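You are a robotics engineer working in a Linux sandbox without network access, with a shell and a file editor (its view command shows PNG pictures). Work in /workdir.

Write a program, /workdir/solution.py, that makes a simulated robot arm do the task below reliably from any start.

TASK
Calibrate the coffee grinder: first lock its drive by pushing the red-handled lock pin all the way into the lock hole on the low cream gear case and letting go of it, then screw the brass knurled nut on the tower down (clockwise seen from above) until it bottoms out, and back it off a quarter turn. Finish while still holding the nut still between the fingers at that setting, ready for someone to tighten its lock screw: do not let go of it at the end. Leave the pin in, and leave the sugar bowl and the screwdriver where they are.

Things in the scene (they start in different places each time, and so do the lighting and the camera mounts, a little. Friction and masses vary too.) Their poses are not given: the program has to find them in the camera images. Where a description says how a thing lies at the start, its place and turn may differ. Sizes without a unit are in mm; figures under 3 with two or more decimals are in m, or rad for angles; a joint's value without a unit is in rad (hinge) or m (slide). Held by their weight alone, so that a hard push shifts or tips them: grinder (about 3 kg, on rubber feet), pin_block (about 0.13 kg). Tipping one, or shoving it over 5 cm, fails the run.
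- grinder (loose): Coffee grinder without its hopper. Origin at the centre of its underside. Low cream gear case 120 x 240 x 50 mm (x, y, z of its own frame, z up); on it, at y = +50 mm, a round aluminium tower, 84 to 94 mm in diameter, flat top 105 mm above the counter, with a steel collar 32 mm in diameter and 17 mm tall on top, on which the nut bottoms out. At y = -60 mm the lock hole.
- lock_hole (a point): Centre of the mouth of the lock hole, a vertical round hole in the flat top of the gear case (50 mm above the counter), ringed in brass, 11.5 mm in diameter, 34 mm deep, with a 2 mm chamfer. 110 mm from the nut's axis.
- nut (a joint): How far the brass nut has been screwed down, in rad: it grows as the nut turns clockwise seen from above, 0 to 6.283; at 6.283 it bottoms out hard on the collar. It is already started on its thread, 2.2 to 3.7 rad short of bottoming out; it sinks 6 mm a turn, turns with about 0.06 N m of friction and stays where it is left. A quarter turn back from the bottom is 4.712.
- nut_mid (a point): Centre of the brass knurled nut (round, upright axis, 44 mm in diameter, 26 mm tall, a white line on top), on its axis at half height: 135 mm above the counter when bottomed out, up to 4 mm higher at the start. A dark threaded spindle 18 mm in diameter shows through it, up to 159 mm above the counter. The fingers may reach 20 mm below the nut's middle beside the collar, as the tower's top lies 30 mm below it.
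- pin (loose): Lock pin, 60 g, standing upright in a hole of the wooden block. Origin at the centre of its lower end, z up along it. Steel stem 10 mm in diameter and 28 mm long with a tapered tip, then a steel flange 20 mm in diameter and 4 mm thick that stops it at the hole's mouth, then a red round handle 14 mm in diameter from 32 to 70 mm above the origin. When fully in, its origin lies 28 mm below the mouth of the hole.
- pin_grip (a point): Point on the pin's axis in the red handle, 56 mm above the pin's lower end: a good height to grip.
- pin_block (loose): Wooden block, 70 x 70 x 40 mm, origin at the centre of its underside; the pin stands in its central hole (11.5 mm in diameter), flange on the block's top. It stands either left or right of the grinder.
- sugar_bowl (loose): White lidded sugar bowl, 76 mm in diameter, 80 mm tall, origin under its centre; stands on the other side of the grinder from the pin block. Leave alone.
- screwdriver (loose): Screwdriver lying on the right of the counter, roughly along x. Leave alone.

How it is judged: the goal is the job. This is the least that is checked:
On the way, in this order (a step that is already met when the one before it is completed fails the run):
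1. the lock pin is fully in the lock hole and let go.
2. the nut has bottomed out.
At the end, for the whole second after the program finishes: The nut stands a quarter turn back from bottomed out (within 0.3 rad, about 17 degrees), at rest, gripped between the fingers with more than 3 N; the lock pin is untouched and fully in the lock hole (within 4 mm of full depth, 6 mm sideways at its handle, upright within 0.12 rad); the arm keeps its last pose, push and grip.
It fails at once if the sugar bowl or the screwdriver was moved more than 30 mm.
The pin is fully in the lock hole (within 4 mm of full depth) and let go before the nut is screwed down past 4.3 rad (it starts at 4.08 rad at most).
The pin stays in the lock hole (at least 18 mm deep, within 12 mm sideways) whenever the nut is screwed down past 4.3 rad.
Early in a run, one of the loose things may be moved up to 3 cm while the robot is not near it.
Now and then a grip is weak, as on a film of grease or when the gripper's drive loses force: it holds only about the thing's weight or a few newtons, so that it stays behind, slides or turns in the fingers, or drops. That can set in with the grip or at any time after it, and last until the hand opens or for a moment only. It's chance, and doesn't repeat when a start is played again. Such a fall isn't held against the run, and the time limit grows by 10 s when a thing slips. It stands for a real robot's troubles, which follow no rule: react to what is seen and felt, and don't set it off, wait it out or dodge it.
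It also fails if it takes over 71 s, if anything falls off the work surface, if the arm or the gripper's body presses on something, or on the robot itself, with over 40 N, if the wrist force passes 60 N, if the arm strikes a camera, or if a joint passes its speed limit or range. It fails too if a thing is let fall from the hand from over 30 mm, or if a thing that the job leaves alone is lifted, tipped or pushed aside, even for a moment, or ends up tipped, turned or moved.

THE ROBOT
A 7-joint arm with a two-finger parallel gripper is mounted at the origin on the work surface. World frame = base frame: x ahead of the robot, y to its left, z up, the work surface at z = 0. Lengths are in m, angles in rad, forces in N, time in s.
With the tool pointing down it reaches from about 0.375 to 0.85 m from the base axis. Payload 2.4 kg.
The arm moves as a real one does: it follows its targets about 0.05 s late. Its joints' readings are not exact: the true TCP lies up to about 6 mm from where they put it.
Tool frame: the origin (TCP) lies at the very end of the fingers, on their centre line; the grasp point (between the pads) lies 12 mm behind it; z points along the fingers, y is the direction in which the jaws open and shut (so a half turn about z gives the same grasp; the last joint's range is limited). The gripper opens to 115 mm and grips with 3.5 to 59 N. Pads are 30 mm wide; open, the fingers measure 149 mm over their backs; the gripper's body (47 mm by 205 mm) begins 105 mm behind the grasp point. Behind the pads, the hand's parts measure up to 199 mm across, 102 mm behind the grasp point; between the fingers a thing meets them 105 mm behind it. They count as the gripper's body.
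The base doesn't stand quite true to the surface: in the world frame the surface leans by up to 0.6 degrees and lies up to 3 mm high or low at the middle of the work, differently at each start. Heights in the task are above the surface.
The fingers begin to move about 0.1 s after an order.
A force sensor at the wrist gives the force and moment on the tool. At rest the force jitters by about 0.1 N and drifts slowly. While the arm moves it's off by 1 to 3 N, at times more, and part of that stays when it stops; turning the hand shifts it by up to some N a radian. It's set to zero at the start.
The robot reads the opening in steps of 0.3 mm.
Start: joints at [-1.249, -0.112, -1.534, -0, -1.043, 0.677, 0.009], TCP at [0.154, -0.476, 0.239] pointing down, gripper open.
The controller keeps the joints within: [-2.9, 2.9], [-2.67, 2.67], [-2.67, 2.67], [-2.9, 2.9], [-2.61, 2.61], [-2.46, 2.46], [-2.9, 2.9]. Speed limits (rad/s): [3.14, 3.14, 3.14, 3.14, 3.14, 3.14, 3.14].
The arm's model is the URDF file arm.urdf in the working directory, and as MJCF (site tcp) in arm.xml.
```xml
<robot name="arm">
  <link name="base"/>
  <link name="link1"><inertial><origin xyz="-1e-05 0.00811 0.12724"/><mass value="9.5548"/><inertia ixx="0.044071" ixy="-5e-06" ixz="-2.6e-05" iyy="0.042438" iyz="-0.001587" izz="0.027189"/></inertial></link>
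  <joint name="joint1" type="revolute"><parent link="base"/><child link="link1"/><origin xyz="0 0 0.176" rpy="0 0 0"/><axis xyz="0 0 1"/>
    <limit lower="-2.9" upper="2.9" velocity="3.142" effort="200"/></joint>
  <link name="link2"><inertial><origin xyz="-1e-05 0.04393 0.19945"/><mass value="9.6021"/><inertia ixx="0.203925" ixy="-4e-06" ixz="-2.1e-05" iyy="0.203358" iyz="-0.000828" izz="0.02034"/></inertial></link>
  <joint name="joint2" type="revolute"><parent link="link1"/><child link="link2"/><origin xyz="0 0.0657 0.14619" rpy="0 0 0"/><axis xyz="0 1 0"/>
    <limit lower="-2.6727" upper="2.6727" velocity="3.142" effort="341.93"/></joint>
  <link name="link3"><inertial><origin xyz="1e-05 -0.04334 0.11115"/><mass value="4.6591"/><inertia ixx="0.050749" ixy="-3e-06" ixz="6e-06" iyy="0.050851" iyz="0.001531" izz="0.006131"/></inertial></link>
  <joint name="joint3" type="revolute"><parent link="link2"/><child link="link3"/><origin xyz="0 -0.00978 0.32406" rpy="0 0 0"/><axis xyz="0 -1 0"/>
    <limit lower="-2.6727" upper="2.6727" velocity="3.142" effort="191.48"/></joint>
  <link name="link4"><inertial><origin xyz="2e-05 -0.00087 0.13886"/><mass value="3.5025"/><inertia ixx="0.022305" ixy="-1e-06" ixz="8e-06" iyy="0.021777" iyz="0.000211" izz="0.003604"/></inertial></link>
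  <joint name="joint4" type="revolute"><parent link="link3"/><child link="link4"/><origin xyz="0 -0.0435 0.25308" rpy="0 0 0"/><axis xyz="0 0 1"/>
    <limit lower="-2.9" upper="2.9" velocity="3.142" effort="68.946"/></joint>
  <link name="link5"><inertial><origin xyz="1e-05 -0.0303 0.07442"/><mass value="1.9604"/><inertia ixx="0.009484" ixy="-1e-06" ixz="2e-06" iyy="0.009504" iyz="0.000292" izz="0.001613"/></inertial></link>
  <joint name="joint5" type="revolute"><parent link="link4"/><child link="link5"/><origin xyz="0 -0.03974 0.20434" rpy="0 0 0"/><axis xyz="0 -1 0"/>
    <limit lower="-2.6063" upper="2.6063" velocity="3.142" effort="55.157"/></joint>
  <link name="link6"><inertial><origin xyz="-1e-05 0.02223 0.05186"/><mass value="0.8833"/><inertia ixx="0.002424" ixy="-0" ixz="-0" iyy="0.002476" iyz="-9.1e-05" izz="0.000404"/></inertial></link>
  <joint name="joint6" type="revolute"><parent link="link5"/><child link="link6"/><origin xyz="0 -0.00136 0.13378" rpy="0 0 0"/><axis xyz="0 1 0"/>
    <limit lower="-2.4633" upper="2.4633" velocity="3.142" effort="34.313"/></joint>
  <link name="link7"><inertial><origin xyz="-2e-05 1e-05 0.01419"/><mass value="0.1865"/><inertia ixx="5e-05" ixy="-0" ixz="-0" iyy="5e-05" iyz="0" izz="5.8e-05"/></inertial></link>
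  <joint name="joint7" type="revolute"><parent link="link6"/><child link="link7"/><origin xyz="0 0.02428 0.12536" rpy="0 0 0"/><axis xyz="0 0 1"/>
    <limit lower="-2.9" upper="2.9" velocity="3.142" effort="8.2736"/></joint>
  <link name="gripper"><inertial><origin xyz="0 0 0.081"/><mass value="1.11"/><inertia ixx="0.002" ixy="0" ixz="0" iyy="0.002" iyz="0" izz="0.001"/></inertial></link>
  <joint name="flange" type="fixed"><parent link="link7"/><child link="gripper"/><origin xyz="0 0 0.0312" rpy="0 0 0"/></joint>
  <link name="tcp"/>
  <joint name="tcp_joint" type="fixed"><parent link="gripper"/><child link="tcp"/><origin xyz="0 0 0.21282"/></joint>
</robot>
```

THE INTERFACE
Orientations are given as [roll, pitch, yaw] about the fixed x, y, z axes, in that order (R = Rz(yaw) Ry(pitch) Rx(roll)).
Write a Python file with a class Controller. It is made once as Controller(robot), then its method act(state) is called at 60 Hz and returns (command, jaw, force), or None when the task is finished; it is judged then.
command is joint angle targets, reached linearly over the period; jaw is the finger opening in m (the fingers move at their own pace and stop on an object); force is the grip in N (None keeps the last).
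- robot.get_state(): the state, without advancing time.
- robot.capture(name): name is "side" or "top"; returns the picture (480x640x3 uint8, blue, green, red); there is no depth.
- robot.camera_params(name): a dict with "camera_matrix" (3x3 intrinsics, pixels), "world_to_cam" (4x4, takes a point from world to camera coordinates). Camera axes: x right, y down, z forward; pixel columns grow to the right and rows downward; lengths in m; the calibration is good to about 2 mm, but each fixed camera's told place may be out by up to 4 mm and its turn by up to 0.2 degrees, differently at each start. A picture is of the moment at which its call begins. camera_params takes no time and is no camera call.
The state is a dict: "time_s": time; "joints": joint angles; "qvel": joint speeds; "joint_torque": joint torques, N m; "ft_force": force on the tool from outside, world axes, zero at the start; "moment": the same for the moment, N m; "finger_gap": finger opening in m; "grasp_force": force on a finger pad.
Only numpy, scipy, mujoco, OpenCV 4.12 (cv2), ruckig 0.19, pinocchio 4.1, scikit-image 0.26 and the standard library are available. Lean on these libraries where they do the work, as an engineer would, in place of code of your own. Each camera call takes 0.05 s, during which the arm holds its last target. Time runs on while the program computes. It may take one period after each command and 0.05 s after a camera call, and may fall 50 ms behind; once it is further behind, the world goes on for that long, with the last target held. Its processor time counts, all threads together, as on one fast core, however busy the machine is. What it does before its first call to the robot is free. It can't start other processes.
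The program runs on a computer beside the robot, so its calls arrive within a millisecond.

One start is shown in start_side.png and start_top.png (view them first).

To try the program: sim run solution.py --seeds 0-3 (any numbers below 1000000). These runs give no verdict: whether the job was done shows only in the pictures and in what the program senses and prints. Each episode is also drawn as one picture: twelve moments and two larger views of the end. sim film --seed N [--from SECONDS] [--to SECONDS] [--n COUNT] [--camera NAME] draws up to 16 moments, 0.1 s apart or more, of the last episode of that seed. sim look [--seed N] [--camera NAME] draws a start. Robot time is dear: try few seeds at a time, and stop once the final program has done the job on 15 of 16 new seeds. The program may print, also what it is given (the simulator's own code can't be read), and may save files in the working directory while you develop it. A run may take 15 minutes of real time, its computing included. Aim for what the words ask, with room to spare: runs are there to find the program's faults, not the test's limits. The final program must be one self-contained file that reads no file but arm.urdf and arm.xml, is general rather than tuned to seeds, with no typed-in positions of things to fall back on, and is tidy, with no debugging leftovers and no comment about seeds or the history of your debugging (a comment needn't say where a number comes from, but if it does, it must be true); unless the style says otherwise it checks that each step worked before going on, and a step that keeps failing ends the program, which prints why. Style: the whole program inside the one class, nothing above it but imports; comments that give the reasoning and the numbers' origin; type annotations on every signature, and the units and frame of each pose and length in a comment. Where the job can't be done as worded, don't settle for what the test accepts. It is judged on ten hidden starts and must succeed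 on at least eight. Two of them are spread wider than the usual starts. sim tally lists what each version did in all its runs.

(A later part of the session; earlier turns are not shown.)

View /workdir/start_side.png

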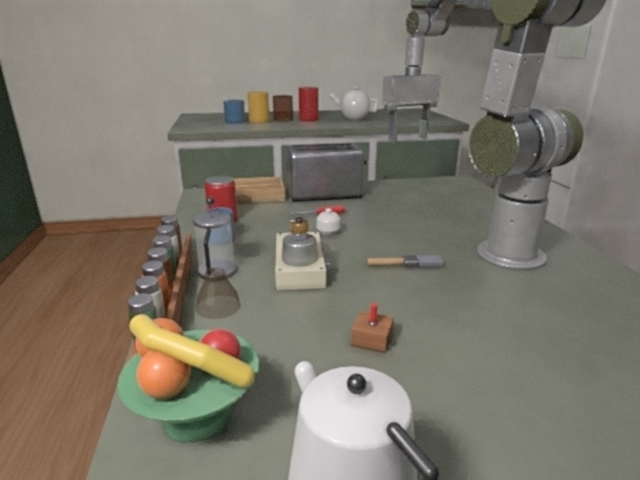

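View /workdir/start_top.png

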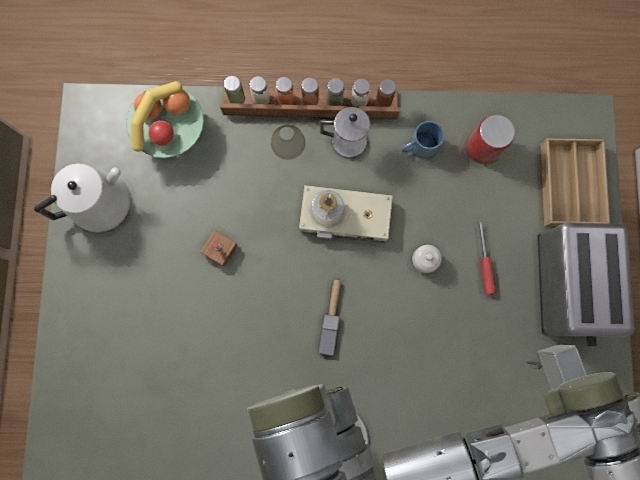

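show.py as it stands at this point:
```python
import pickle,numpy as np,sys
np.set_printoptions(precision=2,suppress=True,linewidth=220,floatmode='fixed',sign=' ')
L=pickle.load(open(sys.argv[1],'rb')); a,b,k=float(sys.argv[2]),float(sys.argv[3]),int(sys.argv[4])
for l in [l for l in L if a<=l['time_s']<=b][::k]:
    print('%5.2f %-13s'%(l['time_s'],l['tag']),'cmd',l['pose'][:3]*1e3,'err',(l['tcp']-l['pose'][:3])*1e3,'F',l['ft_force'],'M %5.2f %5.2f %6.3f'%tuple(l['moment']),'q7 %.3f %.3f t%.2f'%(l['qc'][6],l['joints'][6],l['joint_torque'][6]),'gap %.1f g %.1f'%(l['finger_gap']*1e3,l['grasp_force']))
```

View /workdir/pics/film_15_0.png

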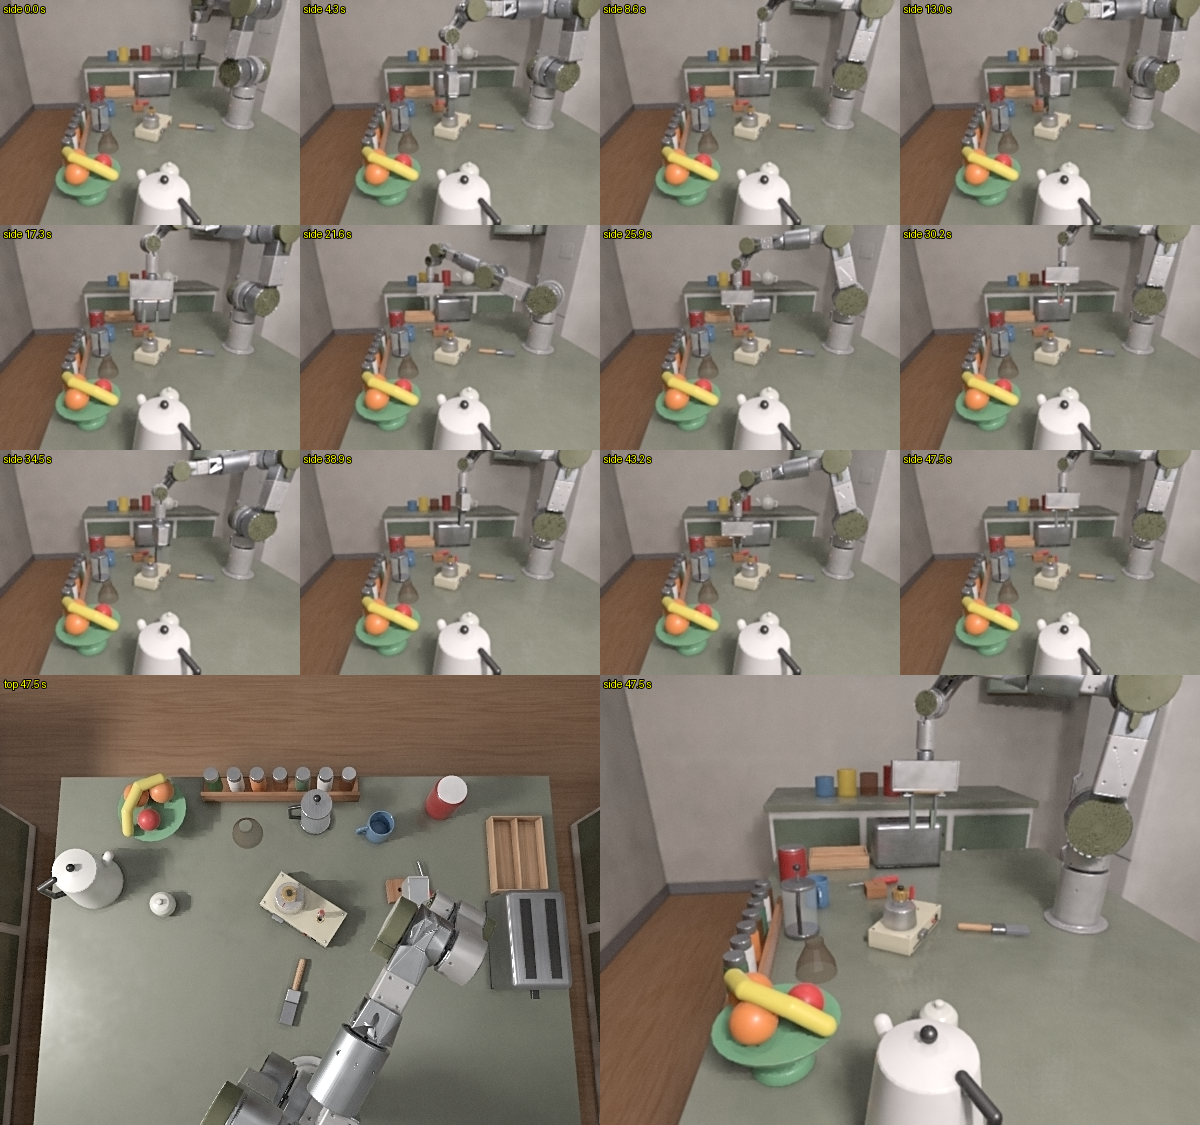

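```bash
cd /workdir; sim film --seed 0 --from 1.4 --to 3.6 --n 12 --camera top; python show.py data/Ldfbee.pkl 30 47 6 | cut -c1-190
```

```text
picture: /workdir/pics/part_0_0.png
30.00 insert/settle cmd [ 683.29   73.31  119.00] err [-0.05  0.52 -0.10] F [ 0.86  2.25 -1.45] M  0.04  0.02 -0.041 q7 0.113 0.113 t0.31 gap 13.2 g 40.0
30.10 insert/descen cmd [ 683.29   73.31  119.00] err [-0.03  0.72 -0.12] F [ 0.41  2.43 -1.01] M  0.06  0.01 -0.032 q7 0.113 0.113 t0.31 gap 13.2 g 40.0
30.20 insert/descen cmd [ 683.29   73.31  116.00] err [ 0.53  0.57  2.72] F [ 0.48  2.22 -0.83] M  0.03  0.00 -0.036 q7 0.113 0.113 t0.32 gap 13.2 g 40.0
30.30 insert/descen cmd [ 683.29   73.31  113.00] err [-0.14  0.53  2.36] F [ 0.88  2.67 -0.88] M  0.06  0.02 -0.035 q7 0.113 0.113 t0.31 gap 13.2 g 40.0
30.40 insert/descen cmd [ 683.29   73.31  110.00] err [-0.62  0.12  2.47] F [ 0.96  2.68 -1.29] M  0.04  0.03 -0.041 q7 0.113 0.113 t0.25 gap 13.2 g 40.0
30.50 insert/descen cmd [ 683.29   73.31  107.00] err [-0.02  0.05  3.34] F [ 1.14  2.29 -0.89] M  0.04 -0.00 -0.043 q7 0.113 0.113 t0.29 gap 13.2 g 40.0
30.60 insert/descen cmd [ 683.29   73.31  104.00] err [-0.16 -0.04  3.62] F [ 1.04  2.30 -0.97] M  0.04  0.01 -0.044 q7 0.113 0.113 t0.31 gap 13.2 g 40.0
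30.70 insert/descen cmd [ 683.29   73.31  101.00] err [ 0.07 -0.05  4.17] F [ 0.42  2.34 -0.91] M  0.05  0.02 -0.028 q7 0.113 0.113 t0.28 gap 13.2 g 40.0
30.80 insert/descen cmd [ 683.29   73.31   98.00] err [ 0.08 -0.06  3.69] F [ 0.66  1.66 -0.06] M  0.04  0.01 -0.032 q7 0.113 0.113 t0.28 gap 13.2 g 40.0
30.90 insert/descen cmd [ 683.29   73.31   95.00] err [-0.41 -0.11  2.47] F [ 0.55  1.94 -0.78] M  0.05  0.02 -0.033 q7 0.113 0.113 t0.32 gap 13.2 g 40.0
31.00 insert/descen cmd [ 683.29   73.31   92.00] err [-0.23 -0.10  2.03] F [ 0.76  1.75 -0.93] M  0.05  0.02 -0.028 q7 0.113 0.113 t0.27 gap 13.2 g 40.0
31.10 insert/descen cmd [ 683.29   73.31   89.00] err [-0.09 -0.09  1.91] F [ 1.18  2.30 -1.34] M  0.05  0.01 -0.038 q7 0.113 0.113 t0.27 gap 13.2 g 40.0
31.20 insert/descen cmd [ 683.29   73.31   86.00] err [-0.07 -0.07  1.81] F [ 0.64  2.76  1.26] M  0.05  0.03 -0.035 q7 0.113 0.113 t0.26 gap 13.2 g 40.0
31.30 insert/descen cmd [ 683.34   73.31   83.00] err [ 1.18  0.15  2.35] F [ 1.73  2.69  0.30] M  0.16 -0.26 -0.027 q7 0.113 0.113 t0.28 gap 13.2 g 40.0
31.40 insert/descen cmd [ 683.55   73.32   80.00] err [ 1.21  0.23  2.14] F [ 1.76  2.73 -0.13] M  0.20 -0.37 -0.034 q7 0.113 0.113 t0.27 gap 13.2 g 40.0
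31.50 insert/descen cmd [ 683.79   73.34   77.00] err [ 1.03  0.20  1.90] F [ 1.68  2.81 -0.14] M  0.20 -0.37 -0.036 q7 0.113 0.113 t0.24 gap 13.2 g 40.0
31.60 insert/descen cmd [ 684.02   73.36   74.00] err [ 0.91  0.19  1.78] F [ 1.81  2.83 -0.97] M  0.21 -0.34 -0.044 q7 0.113 0.113 t0.25 gap 13.2 g 40.0
31.70 insert/descen cmd [ 684.23   73.36   71.00] err [ 0.76  0.16  1.67] F [ 1.28  2.42 -0.47] M  0.18 -0.32 -0.044 q7 0.113 0.113 t0.26 gap 13.2 g 40.0
31.80 insert/descen cmd [ 684.40   73.36   68.00] err [ 0.67  0.17  1.61] F [ 1.58  2.66 -0.54] M  0.17 -0.29 -0.034 q7 0.113 0.113 t0.22 gap 13.2 g 40.0
31.90 insert/descen cmd [ 684.55   73.36   65.00] err [ 0.59  0.17  1.60] F [ 1.66  2.40 -0.96] M  0.15 -0.24 -0.038 q7 0.113 0.113 t0.16 gap 13.2 g 40.0
32.00 insert/descen cmd [ 684.71   73.36   62.00] err [ 0.44  0.17  1.63] F [ 1.67  2.52 -0.68] M  0.17 -0.29 -0.033 q7 0.113 0.113 t0.15 gap 13.2 g 40.0
32.10 insert/descen cmd [ 684.87   73.37   59.00] err [ 0.33  0.04  1.72] F [ 1.65  2.96 -1.11] M  0.22 -0.29 -0.032 q7 0.113 0.113 t0.12 gap 13.2 g 40.0
32.20 insert/descen cmd [ 684.84   73.44   56.00] err [ 0.86 -0.07  4.09] F [-0.89  2.45 12.28] M  0.15  0.46 -0.031 q7 0.113 0.113 t0.14 gap 13.2 g 40.0
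32.30 insert/open   cmd [ 684.84   73.44   60.04] err [ 0.79 -0.07  0.03] F [  0.65   2.88  13.54] M  0.28  0.04 -0.041 q7 0.113 0.113 t0.14 gap 13.2 g 40.0
32.40 insert/open   cmd [ 684.84   73.44   60.04] err [-1.55 -0.44 -2.58] F [ 0.57  2.61 -1.81] M  0.08  0.04 -0.037 q7 0.113 0.113 t0.10 gap 18.9 g 0.0
32.50 insert/open   cmd [ 684.84   73.44   60.04] err [-2.51 -0.60 -3.00] F [ 0.10  2.14 -0.67] M  0.04  0.04 -0.030 q7 0.113 0.113 t0.15 gap 29.3 g 0.0
32.60 press_/move   cmd [ 684.84   73.44   61.37] err [-1.11 -0.42 -3.61] F [ 1.32  1.89 -0.36] M  0.05 -0.05 -0.029 q7 0.113 0.113 t0.13 gap 31.8 g 0.0
32.70 press_/move   cmd [ 684.84   73.44   70.27] err [ -3.48  -0.72 -13.04] F [ 0.57  2.11 -1.80] M  0.04 -0.01 -0.034 q7 0.113 0.113 t0.14 gap 32.1 g 0.0
32.80 press_/move   cmd [ 684.84   73.44   86.14] err [ -4.90  -0.75 -17.39] F [-0.38  3.15 -1.77] M  0.05  0.08 -0.034 q7 0.113 0.113 t0.11 gap 32.1 g 0.0
32.90 press_/move   cmd [ 684.84   73.44  101.25] err [ 0.12 -0.36 -9.24] F [ 1.52  3.41  1.25] M  0.05 -0.02 -0.041 q7 0.113 0.113 t0.07 gap 32.1 g 0.0
33.00 press_/move   cmd [ 684.84   73.44  108.30] err [ 3.47  0.07  1.65] F [-0.19  3.04  2.66] M  0.06 -0.02 -0.030 q7 0.113 0.113 t0.09 gap 32.1 g 0.0
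33.10 press_/open   cmd [ 684.84   73.44  109.00] err [ 0.56 -0.29  4.04] F [ 0.07  1.96 -0.17] M  0.05  0.02 -0.025 q7 0.113 0.113 t0.06 gap 32.1 g 0.0
33.20 press_/open   cmd [ 684.84   73.44  109.00] err [-1.14 -0.40  2.56] F [ 0.66  2.08 -0.18] M  0.05  0.03 -0.043 q7 0.113 0.113 t0.06 gap 32.1 g 0.0
33.30 press_/open   cmd [ 684.84   73.44  109.00] err [-0.29 -0.39  1.86] F [ 1.05  2.19  0.09] M  0.04  0.01 -0.036 q7 0.113 0.113 t0.03 gap 24.4 g 0.0
33.40 press_/open   cmd [ 684.84   73.44  109.00] err [-0.45 -0.32  0.85] F [ 0.40  2.09 -0.68] M  0.04  0.01 -0.042 q7 0.113 0.113 t0.05 gap 12.6 g 0.0
33.50 press_/open   cmd [ 684.84   73.44  109.00] err [-0.32 -0.38  0.33] F [ 0.59  2.20 -0.28] M  0.05  0.02 -0.038 q7 0.113 0.113 t0.04 gap 2.2 g 0.0
33.60 press_/descen cmd [ 684.84   73.44  109.00] err [-0.15 -0.28  0.18] F [ 0.37  2.23 -0.40] M  0.05  0.01 -0.029 q7 0.113 0.113 t-0.00 gap 0.5 g 0.0
33.70 press_/descen cmd [ 684.84   73.44  106.50] err [ 0.36 -0.31  2.39] F [ 0.43  2.78  0.22] M  0.04  0.04 -0.038 q7 0.113 0.113 t0.02 gap 0.5 g 0.0
33.80 press_/descen cmd [ 684.84   73.44  104.00] err [ 0.94 -0.19  3.31] F [ 0.60  2.25 -0.51] M  0.04  0.03 -0.034 q7 0.113 0.113 t-0.01 gap 0.5 g 0.0
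33.90 press_/descen cmd [ 684.84   73.44  101.50] err [ 0.89 -0.25  4.03] F [ 0.39  2.03  0.15] M  0.03  0.03 -0.033 q7 0.113 0.113 t-0.01 gap 0.5 g 0.0
34.00 press_/descen cmd [ 684.84   73.44   99.00] err [ 0.47 -0.23  2.93] F [ 0.76  1.41 -0.14] M  0.06  0.01 -0.031 q7 0.113 0.113 t-0.03 gap 0.5 g 0.0
34.10 press_/descen cmd [ 684.84   73.44   96.50] err [-0.06 -0.34  1.96] F [ 0.28  2.31 -0.66] M  0.04  0.02 -0.034 q7 0.113 0.113 t-0.05 gap 0.5 g 0.0
34.20 press_/descen cmd [ 684.84   73.44   94.00] err [ 0.03 -0.29  1.74] F [ 0.30  2.04 -0.42] M  0.05  0.02 -0.030 q7 0.113 0.113 t-0.04 gap 0.5 g 0.0
34.30 press_/descen cmd [ 684.84   73.44   91.50] err [ 0.04 -0.31  1.65] F [ 0.27  1.87 -0.18] M  0.05  0.01 -0.028 q7 0.113 0.113 t-0.08 gap 0.5 g 0.0
34.40 press_/descen cmd [ 684.84   73.44   89.00] err [ 0.01 -0.27  1.56] F [ 0.49  2.10 -0.87] M  0.06  0.02 -0.037 q7 0.113 0.113 t-0.07 gap 0.5 g 0.0
34.50 press_/descen cmd [ 684.84   73.44   86.50] err [ 0.01 -0.31  1.49] F [ 1.13  2.23 -0.19] M  0.05  0.01 -0.032 q7 0.113 0.113 t-0.09 gap 0.5 g 0.0
34.60 press_/move   cmd [ 684.84   73.44   87.63] err [ 0.88 -0.08 -0.20] F [-0.16  2.58  4.97] M  0.14  0.25 -0.035 q7 0.113 0.113 t-0.09 gap 0.5 g 2.4
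34.70 press_/move   cmd [ 684.84   73.44   92.95] err [ 0.95 -0.16 -5.53] F [-0.10  2.41  5.39] M  0.15  0.25 -0.034 q7 0.113 0.113 t-0.12 gap 0.5 g 2.6
34.80 press_/move   cmd [ 684.84   73.44  102.42] err [ -0.97  -0.35 -14.03] F [ 1.42  1.43 -1.43] M  0.04 -0.09 -0.038 q7 0.113 0.113 t-0.12 gap 0.5 g 0.0
34.90 press_/move   cmd [ 684.84   73.44  108.40] err [ -2.66  -0.65 -10.01] F [ 0.32  0.57 -1.35] M  0.04  0.10 -0.028 q7 0.113 0.113 t-0.11 gap 0.5 g 0.0
35.00 travel/move   cmd [ 684.84   73.44  109.00] err [ 2.26 -0.06  0.14] F [ 1.51  1.48  1.90] M  0.06 -0.08 -0.033 q7 0.113 0.113 t-0.12 gap 0.5 g 0.0
35.10 travel/move   cmd [ 684.84   73.44  111.12] err [-1.16 -0.47 -2.85] F [ 1.29  1.98 -0.29] M  0.05  0.01 -0.042 q7 0.113 0.113 t-0.09 gap 0.5 g 0.0
35.20 travel/move   cmd [ 684.84   73.44  122.15] err [ -2.93  -0.53 -12.02] F [ 0.08  1.54 -2.41] M  0.05  0.03 -0.041 q7 0.113 0.113 t-0.15 gap 8.2 g 0.0
35.30 travel/move   cmd [ 684.84   73.44  142.79] err [ -2.03  -0.50 -17.84] F [ 0.86  2.06 -2.76] M  0.04  0.04 -0.036 q7 0.113 0.113 t-0.17 gap 20.0 g 0.0
35.40 travel/move   cmd [ 684.84   73.44  165.73] err [  0.69  -0.18 -13.79] F [ 1.51  3.88 -0.30] M  0.05 -0.02 -0.035 q7 0.113 0.113 t-0.17 gap 32.3 g 0.0
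35.50 travel/move   cmd [ 684.84   73.44  182.97] err [ 2.60 -0.11 -6.04] F [ 1.80  0.42  1.55] M  0.05  0.02 -0.034 q7 0.113 0.113 t-0.13 gap 44.7 g 0.0
35.60 travel/move   cmd [ 684.84   73.44  189.46] err [ 2.86 -0.04  3.72] F [ 0.86  1.82  1.27] M  0.05 -0.03 -0.036 q7 0.113 0.113 t-0.14 gap 57.0 g 0.0
35.70 travel/move   cmd [ 684.84   73.44  190.00] err [ 2.32 -0.12  8.28] F [ 1.20  1.95  2.13] M  0.05 -0.02 -0.039 q7 0.113 0.113 t-0.15 gap 64.1 g 0.0
35.80 travel/move   cmd [ 684.47   74.04  190.00] err [-0.31 -0.98  1.77] F [ 0.78  2.59 -0.90] M  0.04  0.04 -0.049 q7 0.098 0.111 t-0.37 gap 64.9 g 0.0
35.90 travel/move   cmd [ 682.58   77.11  190.00] err [ 0.10 -4.18 -1.27] F [ 0.64  2.17 -0.09] M -0.00 -0.01 -0.048 q7 0.023 0.074 t-0.53 gap 64.9 g 0.0
36.00 travel/move   cmd [ 678.84   83.22  190.00] err [ 2.91 -6.58 -0.94] F [ 0.04  1.32  0.64] M -0.00 -0.01 -0.053 q7 -0.127 -0.033 t-0.62 gap 64.9 g 0.0
36.10 travel/move   cmd [ 673.85   91.36  190.00] err [ 4.32 -7.27 -1.75] F [-0.16  1.75 -1.08] M  0.02 -0.00 -0.042 q7 -0.326 -0.207 t-0.61 gap 64.9 g 0.0
36.20 travel/move   cmd [ 668.68   99.79  190.00] err [ 4.43 -6.69 -1.27] F [-0.95  2.90 -1.09] M  0.07  0.01 -0.047 q7 -0.533 -0.411 t-0.57 gap 64.9 g 0.0
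36.30 travel/move   cmd [ 663.50  108.22  190.00] err [ 4.54 -6.52 -0.94] F [ 0.20  2.59 -0.93] M  0.05  0.01 -0.049 q7 -0.739 -0.618 t-0.57 gap 64.9 g 0.0
36.40 travel/move   cmd [ 658.33  116.66  190.00] err [ 4.35 -6.47 -0.91] F [ 0.17  1.61  0.02] M  0.06  0.01 -0.041 q7 -0.946 -0.824 t-0.55 gap 64.9 g 0.0
36.50 travel/move   cmd [ 653.16  125.09  190.00] err [ 3.59 -6.56 -0.93] F [-0.48  3.64  0.05] M  0.06  0.01 -0.037 q7 -1.152 -1.030 t-0.57 gap 64.9 g 0.0
36.60 travel/move   cmd [ 647.99  133.53  190.00] err [ 2.47 -6.79 -1.03] F [-3.17  3.00  0.05] M  0.05  0.03 -0.040 q7 -1.358 -1.237 t-0.56 gap 64.9 g 0.0
36.70 travel/move   cmd [ 642.81  141.96  190.00] err [ 2.28 -6.81 -1.02] F [-1.45  1.93  1.22] M  0.05  0.02 -0.040 q7 -1.563 -1.442 t-0.58 gap 64.9 g 0.0
36.80 travel/move   cmd [ 637.64  150.39  190.00] err [ 2.39 -6.80 -0.90] F [-3.46  3.00 -2.55] M  0.05  0.02 -0.027 q7 -1.769 -1.648 t-0.60 gap 64.9 g 0.0
36.90 travel/move   cmd [ 632.69  158.47  190.00] err [ 2.37 -6.43 -0.81] F [-3.00  2.13 -0.88] M  0.06  0.02 -0.013 q7 -1.966 -1.853 t-0.53 gap 64.9 g 0.0
37.00 travel/move   cmd [ 629.05  164.40  190.00] err [ 1.63 -4.31 -0.65] F [-2.68  2.42  0.59] M  0.09  0.05 -0.006 q7 -2.110 -2.032 t-0.41 gap 64.9 g 0.0
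37.10 travel/move   cmd [ 627.28  167.28  190.00] err [ 1.20 -1.94 -0.45] F [-2.73  2.84 -0.78] M  0.09  0.06 -0.003 q7 -2.181 -2.145 t-0.28 gap 64.9 g 0.0
37.20 travel/move   cmd [ 626.97  167.80  190.00] err [ 1.26 -0.57 -0.43] F [-2.22  2.64 -0.63] M  0.08  0.03 -0.006 q7 -2.193 -2.188 t-0.25 gap 64.9 g 0.0
37.30 set_nu/settle cmd [ 626.97  167.80  190.00] err [ 0.93 -0.95 -0.63] F [-2.40  1.96 -0.61] M  0.02  0.03 -0.011 q7 -2.193 -2.193 t-0.27 gap 64.9 g 0.0
37.40 set_nu/settle cmd [ 626.97  167.80  190.00] err [ 0.56 -0.77 -0.56] F [-2.29  2.59 -0.39] M  0.07  0.04 -0.010 q7 -2.193 -2.193 t-0.31 gap 64.9 g 0.0
37.50 set_nu/settle cmd [ 626.97  167.80  190.00] err [ 0.45 -0.70 -0.22] F [-2.28  2.40 -0.42] M  0.03  0.03 -0.009 q7 -2.193 -2.193 t-0.29 gap 64.9 g 0.0
37.60 set_nu/move   cmd [ 626.97  167.80  189.60] err [ 0.27 -0.35  0.36] F [-2.35  2.36 -0.40] M  0.05  0.04 -0.014 q7 -2.193 -2.193 t-0.31 gap 64.9 g 0.0
37.70 set_nu/move   cmd [ 626.97  167.80  183.90] err [ 0.37 -0.21  5.45] F [-2.48  2.36  0.56] M  0.05  0.01 -0.020 q7 -2.193 -2.193 t-0.28 gap 64.9 g 0.0
37.80 set_nu/move   cmd [ 626.97  167.80  170.54] err [ 0.16 -0.17 11.51] F [-2.61  2.60  1.42] M  0.04  0.04 -0.019 q7 -2.193 -2.193 t-0.32 gap 64.9 g 0.0
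37.90 set_nu/move   cmd [ 626.97  167.80  155.54] err [-0.56 -0.06 10.96] F [-2.70  2.16 -0.19] M  0.05  0.05 -0.018 q7 -2.193 -2.193 t-0.31 gap 64.9 g 0.0
38.00 set_nu/move   cmd [ 626.97  167.80  140.54] err [-0.49  0.06 10.70] F [-2.99  2.59 -0.55] M  0.05  0.03 -0.010 q7 -2.193 -2.193 t-0.33 gap 64.9 g 0.0
38.10 set_nu/move   cmd [ 626.97  167.80  126.87] err [-0.26  0.08  8.63] F [-3.35  2.59 -0.74] M  0.05  0.02 -0.017 q7 -2.193 -2.193 t-0.30 gap 64.9 g 0.0
38.20 set_nu/move   cmd [ 626.97  167.80  120.54] err [-1.30 -0.12  0.90] F [-1.93  2.64 -2.58] M  0.04  0.07 -0.015 q7 -2.193 -2.193 t-0.30 gap 64.9 g 0.0
38.30 set_nu/settle cmd [ 626.97  167.80  120.00] err [-0.41  0.07 -2.78] F [-2.66  1.94 -0.77] M  0.03  0.05 -0.022 q7 -2.193 -2.193 t-0.31 gap 64.9 g 0.0
38.40 set_nu/settle cmd [ 626.97  167.80  120.00] err [ 0.84  0.40 -2.31] F [-2.00  2.10 -0.34] M  0.06 -0.01 -0.021 q7 -2.193 -2.193 t-0.28 gap 64.9 g 0.0
38.50 set_nu/settle cmd [ 626.97  167.80  120.00] err [-0.13  0.15 -2.16] F [-2.58  2.13 -0.50] M  0.04  0.05 -0.012 q7 -2.193 -2.193 t-0.31 gap 64.9 g 0.0
38.60 set_nu/settle cmd [ 626.97  167.80  120.00] err [ 0.26  0.23 -1.05] F [-2.47  2.37 -0.47] M  0.05  0.03 -0.021 q7 -2.193 -2.193 t-0.30 gap 64.9 g 0.0
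38.70 grip/wait     cmd [ 626.97  167.80  120.00] err [ 0.23  0.24 -0.43] F [-2.57  2.34 -0.05] M  0.05  0.04 -0.011 q7 -2.193 -2.193 t-0.32 gap 64.9 g 0.0
38.80 grip/wait     cmd [ 626.97  167.80  120.00] err [ 0.10  0.17 -0.22] F [-2.25  2.17 -0.09] M  0.04  0.04 -0.017 q7 -2.193 -2.193 t-0.33 gap 64.7 g 0.0
38.90 set_nu/grip   cmd [ 626.97  167.80  120.00] err [ 0.03  0.19 -0.12] F [-2.63  2.27 -0.61] M  0.04  0.03 -0.014 q7 -2.193 -2.193 t-0.33 gap 55.3 g 0.0
39.00 set_nu/grip   cmd [ 626.97  167.80  120.00] err [-0.07  0.10 -0.06] F [-3.21  2.20  0.10] M -0.11  0.09 -0.020 q7 -2.193 -2.193 t-0.31 gap 43.6 g 22.8
39.10 set_nu/grip   cmd [ 626.97  167.80  120.00] err [-0.08  0.05 -0.05] F [-2.47  2.04 -0.01] M -0.06  0.03 -0.016 q7 -2.193 -2.193 t-0.31 gap 43.3 g 40.0
39.20 set_nu/bottom cmd [ 626.97  167.80  119.96] err [-0.08  0.04 -0.02] F [-2.98  2.23 -0.44] M -0.03  0.04  0.108 q7 -2.148 -2.192 t0.82 gap 43.3 g 40.0
39.30 set_nu/bottom cmd [ 626.97  167.79  119.87] err [-0.07  0.07  0.02] F [-3.32  2.56 -0.35] M -0.04  0.06  0.054 q7 -2.058 -2.113 t0.46 gap 43.3 g 40.0
39.40 set_nu/bottom cmd [ 626.97  167.78  119.78] err [-0.06  0.08  0.00] F [-3.43  3.13 -0.77] M -0.07  0.06  0.048 q7 -1.968 -2.024 t0.49 gap 43.3 g 40.0
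39.50 set_nu/bottom cmd [ 626.97  167.77  119.70] err [-0.07  0.07 -0.01] F [-2.25  2.64 -0.64] M -0.10  0.05  0.040 q7 -1.878 -1.934 t0.48 gap 43.3 g 40.0
39.60 set_nu/bottom cmd [ 626.97  167.75  119.61] err [-0.09  0.11 -0.01] F [-1.94  2.47 -0.76] M -0.10  0.06  0.047 q7 -1.788 -1.844 t0.48 gap 43.3 g 40.0
39.70 set_nu/bottom cmd [ 626.97  167.73  119.53] err [-0.08  0.15 -0.01] F [-2.07  3.37 -0.57] M -0.09  0.08  0.043 q7 -1.698 -1.754 t0.51 gap 43.3 g 40.0
39.80 set_nu/bottom cmd [ 626.97  167.70  119.44] err [-0.06  0.16 -0.01] F [-1.77  3.88  0.09] M -0.09  0.08  0.040 q7 -1.608 -1.664 t0.51 gap 43.3 g 40.0
39.90 set_nu/bottom cmd [ 626.97  167.68  119.35] err [-0.06  0.20  0.01] F [-1.91  2.39 -0.78] M -0.10  0.07  0.034 q7 -1.518 -1.574 t0.50 gap 43.3 g 40.0
40.00 set_nu/bottom cmd [ 626.97  167.65  119.27] err [-0.06  0.22 -0.02] F [-1.54  2.64 -1.46] M -0.09  0.08  0.038 q7 -1.428 -1.484 t0.48 gap 43.3 g 40.0
40.10 set_nu/bottom cmd [ 626.97  167.63  119.18] err [-0.05  0.25 -0.02] F [-2.06  3.20 -0.93] M -0.09  0.09  0.033 q7 -1.338 -1.394 t0.52 gap 43.3 g 40.0
40.20 set_nu/bottom cmd [ 626.97  167.61  119.10] err [-0.04  0.26  0.00] F [-1.21  4.27 -1.01] M -0.09  0.08  0.027 q7 -1.248 -1.304 t0.50 gap 43.3 g 40.0
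40.30 set_nu/bottom cmd [ 626.97  167.60  119.01] err [-0.00  0.29  0.01] F [-0.16  3.50 -0.41] M -0.09  0.07  0.027 q7 -1.159 -1.214 t0.51 gap 43.3 g 40.0
40.40 set_nu/bottom cmd [ 626.97  167.58  118.92] err [-0.00  0.31  0.00] F [-0.40  2.92 -0.22] M -0.09  0.07  0.035 q7 -1.069 -1.124 t0.52 gap 43.3 g 40.0
40.50 set_nu/bottom cmd [ 626.97  167.56  118.84] err [-0.00  0.31 -0.03] F [-0.15  3.32 -0.95] M -0.09  0.06  0.029 q7 -0.979 -1.034 t0.48 gap 43.3 g 40.0
40.60 set_nu/bottom cmd [ 626.97  167.54  118.75] err [ 0.02  0.33 -0.01] F [ 0.16  3.42 -1.42] M -0.09  0.05  0.024 q7 -0.889 -0.944 t0.51 gap 43.3 g 40.0
40.70 set_nu/bottom cmd [ 626.97  167.52  118.67] err [ 0.03  0.37 -0.01] F [-0.31  2.84 -1.44] M -0.09  0.04  0.020 q7 -0.799 -0.854 t0.50 gap 43.3 g 40.0
40.80 set_nu/bottom cmd [ 626.97  167.49  118.58] err [ 0.06  0.38 -0.00] F [ 0.33  3.54 -0.59] M -0.10  0.03  0.027 q7 -0.709 -0.764 t0.49 gap 43.3 g 40.0
40.90 set_nu/bottom cmd [ 626.97  167.44  118.49] err [ 0.05  0.41  0.00] F [ 0.24  4.02 -0.36] M -0.13  0.03  0.025 q7 -0.619 -0.674 t0.49 gap 43.3 g 40.0
41.00 set_nu/bottom cmd [ 626.97  167.38  118.41] err [ 0.08  0.46 -0.01] F [ 1.05  3.75 -0.27] M -0.14  0.01  0.023 q7 -0.529 -0.584 t0.51 gap 43.3 g 40.0
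41.10 set_nu/bottom cmd [ 626.97  167.31  118.32] err [ 0.09  0.54  0.01] F [ 0.67  3.39  0.08] M -0.16 -0.01  0.029 q7 -0.439 -0.494 t0.51 gap 43.3 g 40.0
41.20 set_nu/bottom cmd [ 626.97  167.21  118.24] err [ 0.08  0.61 -0.02] F [ 1.21  2.63 -0.73] M -0.18 -0.02  0.027 q7 -0.349 -0.404 t0.50 gap 43.3 g 40.0
41.30 set_nu/bottom cmd [ 626.97  167.09  118.15] err [ 0.10  0.70 -0.01] F [ 1.71  3.09  0.12] M -0.21 -0.03  0.025 q7 -0.259 -0.315 t0.47 gap 43.3 g 40.0
41.40 set_nu/bottom cmd [ 626.97  166.95  118.07] err [ 0.13  0.87  0.01] F [ 0.55  2.73  0.58] M -0.24 -0.03  0.028 q7 -0.169 -0.225 t0.49 gap 43.3 g 40.0
41.50 set_nu/bottom cmd [ 626.97  166.78  117.98] err [ 0.10  0.99  0.00] F [ 2.09  1.96  0.00] M -0.27 -0.04  0.023 q7 -0.080 -0.135 t0.50 gap 43.3 g 40.0
41.60 set_nu/bottom cmd [ 626.97  166.58  117.89] err [ 0.09  1.16 -0.01] F [ 2.11  1.99 -0.95] M -0.29 -0.10  0.038 q7 0.010 -0.045 t0.47 gap 43.3 g 40.0
41.70 set_nu/bottom cmd [ 626.99  166.37  117.81] err [ 0.08  1.37  0.01] F [ 1.60  3.01 -0.84] M -0.32 -0.10  0.030 q7 0.100 0.044 t0.50 gap 43.3 g 39.9
41.80 set_nu/bottom cmd [ 627.01  166.12  117.72] err [ 0.03  1.59 -0.00] F [ 1.92  2.11 -0.86] M -0.35 -0.11  0.035 q7 0.189 0.134 t0.53 gap 43.3 g 39.9
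41.90 set_nu/bottom cmd [ 627.04  165.86  117.64] err [ 0.03  1.82  0.01] F [ 2.57  2.19 -0.96] M -0.38 -0.11  0.030 q7 0.279 0.224 t0.53 gap 43.3 g 39.9
42.00 set_nu/bottom cmd [ 627.07  165.57  117.55] err [-0.04  2.08 -0.00] F [ 2.48  2.27 -0.74] M -0.40 -0.11  0.031 q7 0.368 0.313 t0.49 gap 43.3 g 39.9
42.10 set_nu/bottom cmd [ 627.10  165.26  117.46] err [-0.06  2.39  0.02] F [ 2.14  1.28 -0.67] M -0.42 -0.11  0.039 q7 0.458 0.403 t0.50 gap 43.3 g 39.9
42.20 set_nu/bottom cmd [ 627.12  164.93  117.38] err [-0.10  2.70  0.03] F [ 2.85  1.06 -0.82] M -0.44 -0.11  0.043 q7 0.547 0.492 t0.51 gap 43.3 g 39.9
42.30 set_nu/bottom cmd [ 627.14  164.60  117.29] err [-0.18  2.98 -0.00] F [ 4.17  0.98 -0.66] M -0.44 -0.11  0.039 q7 0.637 0.582 t0.50 gap 43.3 g 39.9
42.40 set_nu/bottom cmd [ 627.16  164.26  117.21] err [-0.19  3.33  0.02] F [ 3.06  0.62 -0.91] M -0.46 -0.10  0.046 q7 0.726 0.671 t0.50 gap 43.3 g 39.9
42.50 set_nu/bottom cmd [ 627.18  163.92  117.12] err [-0.26  3.65 -0.00] F [ 4.10 -0.17 -1.15] M -0.43 -0.09  0.040 q7 0.816 0.761 t0.50 gap 43.3 g 39.9
42.60 set_nu/bottom cmd [ 627.19  163.60  117.03] err [-0.27  3.94  0.01] F [ 3.54  1.54 -0.73] M -0.33 -0.05  0.251 q7 0.905 0.848 t0.62 gap 43.3 g 39.9
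42.70 set_nu/back_o cmd [ 627.19  163.39  116.66] err [-0.28  4.14  0.37] F [ 3.71  1.70 -0.72] M -0.27 -0.02  0.486 q7 0.860 0.859 t0.23 gap 43.3 g 39.9
42.80 set_nu/back_o cmd [ 627.18  163.42  116.32] err [-0.26  4.06  0.70] F [ 2.69  3.90  0.80] M  0.34  0.18  0.476 q7 0.860 0.857 t0.29 gap 43.3 g 39.9
42.90 set_nu/back_o cmd [ 627.04  163.90  116.02] err [-0.10  3.51  0.96] F [ 1.58  6.52  2.36] M  0.89  0.38  0.515 q7 0.861 0.857 t0.78 gap 43.3 g 39.9
43.00 set_nu/back_o cmd [ 626.78  164.60  115.76] err [ 0.17  2.81  1.22] F [ 1.41  6.37  3.61] M  0.87  0.44  0.537 q7 0.862 0.857 t0.87 gap 43.3 g 39.9
43.10 set_nu/back_o cmd [ 626.48  165.29  115.53] err [ 0.48  2.16  1.43] F [ 0.99  6.66  4.34] M  0.90  0.48  0.568 q7 0.863 0.858 t0.90 gap 43.3 g 39.9
43.20 set_nu/back_o cmd [ 626.17  165.96  115.33] err [ 0.80  1.45  1.64] F [ 1.14  6.83  4.94] M  0.91  0.50  0.594 q7 0.864 0.859 t0.92 gap 43.3 g 39.9
43.30 set_nu/back_o cmd [ 625.85  166.63  115.14] err [ 1.11  0.81  1.82] F [ 1.15  6.95  5.52] M  0.89  0.49  0.628 q7 0.865 0.860 t0.91 gap 43.3 g 39.9
43.40 set_nu/back_o cmd [ 625.52  167.29  114.96] err [ 1.45  0.13  1.98] F [ 0.81  6.56  6.00] M  0.87  0.50  0.652 q7 0.866 0.861 t0.97 gap 43.3 g 39.9
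43.50 set_nu/back_o cmd [ 625.19  167.96  114.86] err [ 1.77 -0.53  2.08] F [ 1.32  6.76  6.98] M  0.88  0.49  0.348 q7 0.805 0.852 t-0.21 gap 43.3 g 39.9
43.60 set_nu/back_o cmd [ 624.89  168.60  114.81] err [ 2.11 -1.13  2.20] F [ 1.03  5.77  6.91] M  0.67  0.42 -0.091 q7 0.711 0.770 t-0.51 gap 43.3 g 39.9
43.70 set_nu/back_o cmd [ 624.69  168.93  114.77] err [ 2.31 -1.45  2.31] F [ 1.09  4.72  7.33] M  0.46  0.33 -0.090 q7 0.618 0.677 t-0.51 gap 43.3 g 39.9
43.80 set_nu/back_o cmd [ 624.55  169.13  114.75] err [ 2.48 -1.61  2.42] F [ 1.96  4.86  7.54] M  0.35  0.28 -0.095 q7 0.524 0.583 t-0.52 gap 43.3 g 39.9
43.90 set_nu/back_o cmd [ 624.44  169.26  114.71] err [ 2.61 -1.73  2.53] F [ 1.30  4.08  7.47] M  0.27  0.26 -0.097 q7 0.430 0.489 t-0.51 gap 43.3 g 39.9
44.00 set_nu/back_o cmd [ 624.35  169.35  114.70] err [ 2.72 -1.78  2.64] F [ 0.92  4.52  8.29] M  0.24  0.23 -0.101 q7 0.336 0.395 t-0.52 gap 43.3 g 39.9
44.10 set_nu/back_o cmd [ 624.28  169.42  114.70] err [ 2.80 -1.80  2.73] F [ 1.08  4.10  8.49] M  0.22  0.21 -0.111 q7 0.242 0.301 t-0.51 gap 43.3 g 39.9
44.20 set_nu/back_o cmd [ 624.22  169.48  114.69] err [ 2.89 -1.85  2.82] F [ 1.35  4.56  8.68] M  0.22  0.21 -0.111 q7 0.148 0.207 t-0.46 gap 43.3 g 39.9
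44.30 set_nu/back_o cmd [ 624.16  169.53  114.69] err [ 2.96 -1.86  2.90] F [ 0.45  5.10  8.89] M  0.21  0.21 -0.115 q7 0.053 0.113 t-0.51 gap 43.3 g 39.9
44.40 set_nu/back_o cmd [ 624.10  169.59  114.70] err [ 3.01 -1.90  2.98] F [ 0.32  5.19  9.07] M  0.22  0.21 -0.128 q7 -0.041 0.019 t-0.55 gap 43.3 g 39.9
44.50 set_nu/back_o cmd [ 624.05  169.65  114.72] err [ 3.08 -1.92  3.05] F [ 0.80  5.45  9.20] M  0.22  0.20 -0.123 q7 -0.135 -0.075 t-0.49 gap 43.3 g 39.9
44.60 set_nu/back_o cmd [ 623.99  169.71  114.74] err [ 3.12 -1.95  3.10] F [ 0.44  4.96  9.78] M  0.23  0.21 -0.126 q7 -0.229 -0.169 t-0.48 gap 43.3 g 39.9
44.70 set_nu/back_o cmd [ 623.93  169.77  114.76] err [ 3.18 -1.99  3.17] F [-0.63  4.41  8.76] M  0.22  0.21 -0.123 q7 -0.323 -0.263 t-0.50 gap 43.3 g 39.9
44.80 set_nu/back_o cmd [ 623.87  169.83  114.79] err [ 3.25 -2.02  3.23] F [  0.86   4.15  10.25] M  0.22  0.22 -0.123 q7 -0.417 -0.358 t-0.51 gap 43.3 g 39.9
44.90 set_nu/back_o cmd [ 623.79  169.89  114.82] err [ 3.30 -2.05  3.30] F [ 0.26  4.42  9.92] M  0.21  0.22 -0.133 q7 -0.511 -0.452 t-0.53 gap 43.3 g 39.9
45.00 set_nu/back_o cmd [ 623.72  169.94  114.84] err [ 3.36 -2.10  3.37] F [ 0.27  4.19  9.29] M  0.20  0.22 -0.127 q7 -0.606 -0.546 t-0.52 gap 43.3 g 39.9
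45.10 set_nu/back_o cmd [ 623.65  169.98  114.88] err [ 3.40 -2.11  3.39] F [-0.88  4.50 10.51] M  0.19  0.23 -0.132 q7 -0.700 -0.640 t-0.52 gap 43.3 g 40.0
45.20 set_nu/back_o cmd [ 623.65  169.98  114.85] err [ 3.40 -2.12  3.48] F [-0.26  4.67 10.56] M  0.17  0.22 -0.128 q7 -0.700 -0.693 t-0.36 gap 43.3 g 40.0
45.30 set_nu/back_o cmd [ 623.65  169.98  114.82] err [ 3.41 -2.10  3.53] F [-0.07  4.48 10.70] M  0.17  0.23 -0.128 q7 -0.700 -0.695 t-0.37 gap 43.3 g 40.0
45.40 set_nu/back_o cmd [ 623.65  169.98  114.97] err [ 3.42 -2.12  3.37] F [-0.31  4.26 10.74] M  0.19  0.23 -0.126 q7 -0.700 -0.695 t-0.40 gap 43.3 g 40.0
45.50 set_nu/back_o cmd [ 623.65  169.98  115.30] err [ 3.41 -2.12  3.05] F [  0.15   4.40  10.54] M  0.22  0.15 -0.123 q7 -0.700 -0.695 t-0.40 gap 43.3 g 40.0
45.60 set_nu/back_o cmd [ 623.65  169.98  115.62] err [ 3.39 -2.12  2.72] F [  0.18   4.53  10.25] M  0.22  0.12 -0.117 q7 -0.700 -0.695 t-0.39 gap 43.3 g 40.0
45.70 set_nu/back_o cmd [ 623.65  169.98  115.92] err [ 3.40 -2.12  2.45] F [ 0.43  4.32  9.27] M  0.22  0.05 -0.117 q7 -0.700 -0.695 t-0.41 gap 43.3 g 40.0
45.80 set_nu/back_o cmd [ 623.65  169.98  116.19] err [ 3.39 -2.12  2.16] F [ 0.53  4.49  8.59] M  0.23  0.04 -0.117 q7 -0.700 -0.695 t-0.40 gap 43.3 g 40.0
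45.90 set_nu/back_o cmd [ 623.65  169.98  116.46] err [ 3.38 -2.13  1.90] F [ 0.73  4.60  8.58] M  0.23  0.03 -0.125 q7 -0.700 -0.695 t-0.38 gap 43.3 g 40.0
46.00 set_nu/back_o cmd [ 623.65  169.98  116.72] err [ 3.38 -2.12  1.65] F [ 0.59  4.69  8.33] M  0.23  0.03 -0.118 q7 -0.700 -0.695 t-0.38 gap 43.3 g 40.0
46.10 job/wait      cmd [ 623.65  169.98  116.76] err [ 3.39 -2.12  1.61] F [ 0.95  4.58  8.11] M  0.23  0.03 -0.116 q7 -0.700 -0.695 t-0.37 gap 43.3 g 40.0
46.20 job/wait      cmd [ 623.65  169.98  116.76] err [ 3.37 -2.12  1.58] F [ 0.61  4.49  8.06] M  0.23  0.03 -0.114 q7 -0.700 -0.695 t-0.43 gap 43.3 g 40.0
46.30 job/wait      cmd [ 623.65  169.98  116.76] err [ 3.38 -2.12  1.59] F [ 0.71  4.48  8.09] M  0.23  0.03 -0.115 q7 -0.700 -0.695 t-0.42 gap 43.3 g 40.0
46.40 job/wait      cmd [ 623.65  169.98  116.76] err [ 3.37 -2.12  1.60] F [ 0.73  4.65  8.19] M  0.23  0.02 -0.112 q7 -0.700 -0.695 t-0.39 gap 43.3 g 40.0
46.50 job/wait      cmd [ 623.65  169.98  116.76] err [ 3.39 -2.13  1.60] F [ 0.48  4.50  8.13] M  0.23  0.03 -0.117 q7 -0.700 -0.695 t-0.38 gap 43.3 g 40.0
46.60 job/wait      cmd [ 623.65  169.98  116.76] err [ 3.38 -2.14  1.60] F [ 0.76  4.50  8.17] M  0.23  0.02 -0.117 q7 -0.700 -0.695 t-0.38 gap 43.3 g 40.0
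46.70 job/wait      cmd [ 623.65  169.98  116.76] err [ 3.38 -2.12  1.61] F [ 0.51  4.32  8.31] M  0.22  0.03 -0.114 q7 -0.700 -0.695 t-0.37 gap 43.3 g 40.0
46.80 job/wait      cmd [ 623.65  169.98  116.76] err [ 3.40 -2.12  1.61] F [ 0.75  4.44  8.23] M  0.23  0.03 -0.113 q7 -0.700 -0.695 t-0.37 gap 43.3 g 40.0
46.90 job/wait      cmd [ 623.65  169.98  116.76] err [ 3.39 -2.12  1.60] F [ 0.80  4.63  8.03] M  0.23  0.03 -0.108 q7 -0.700 -0.695 t-0.38 gap 43.3 g 40.0
47.00 job/wait      cmd [ 623.65  169.98  116.76] err [ 3.38 -2.12  1.60] F [ 0.75  4.59  8.31] M  0.23  0.02 -0.115 q7 -0.700 -0.695 t-0.39 gap 43.3 g 40.0
```

View /workdir/pics/part_0_0.png

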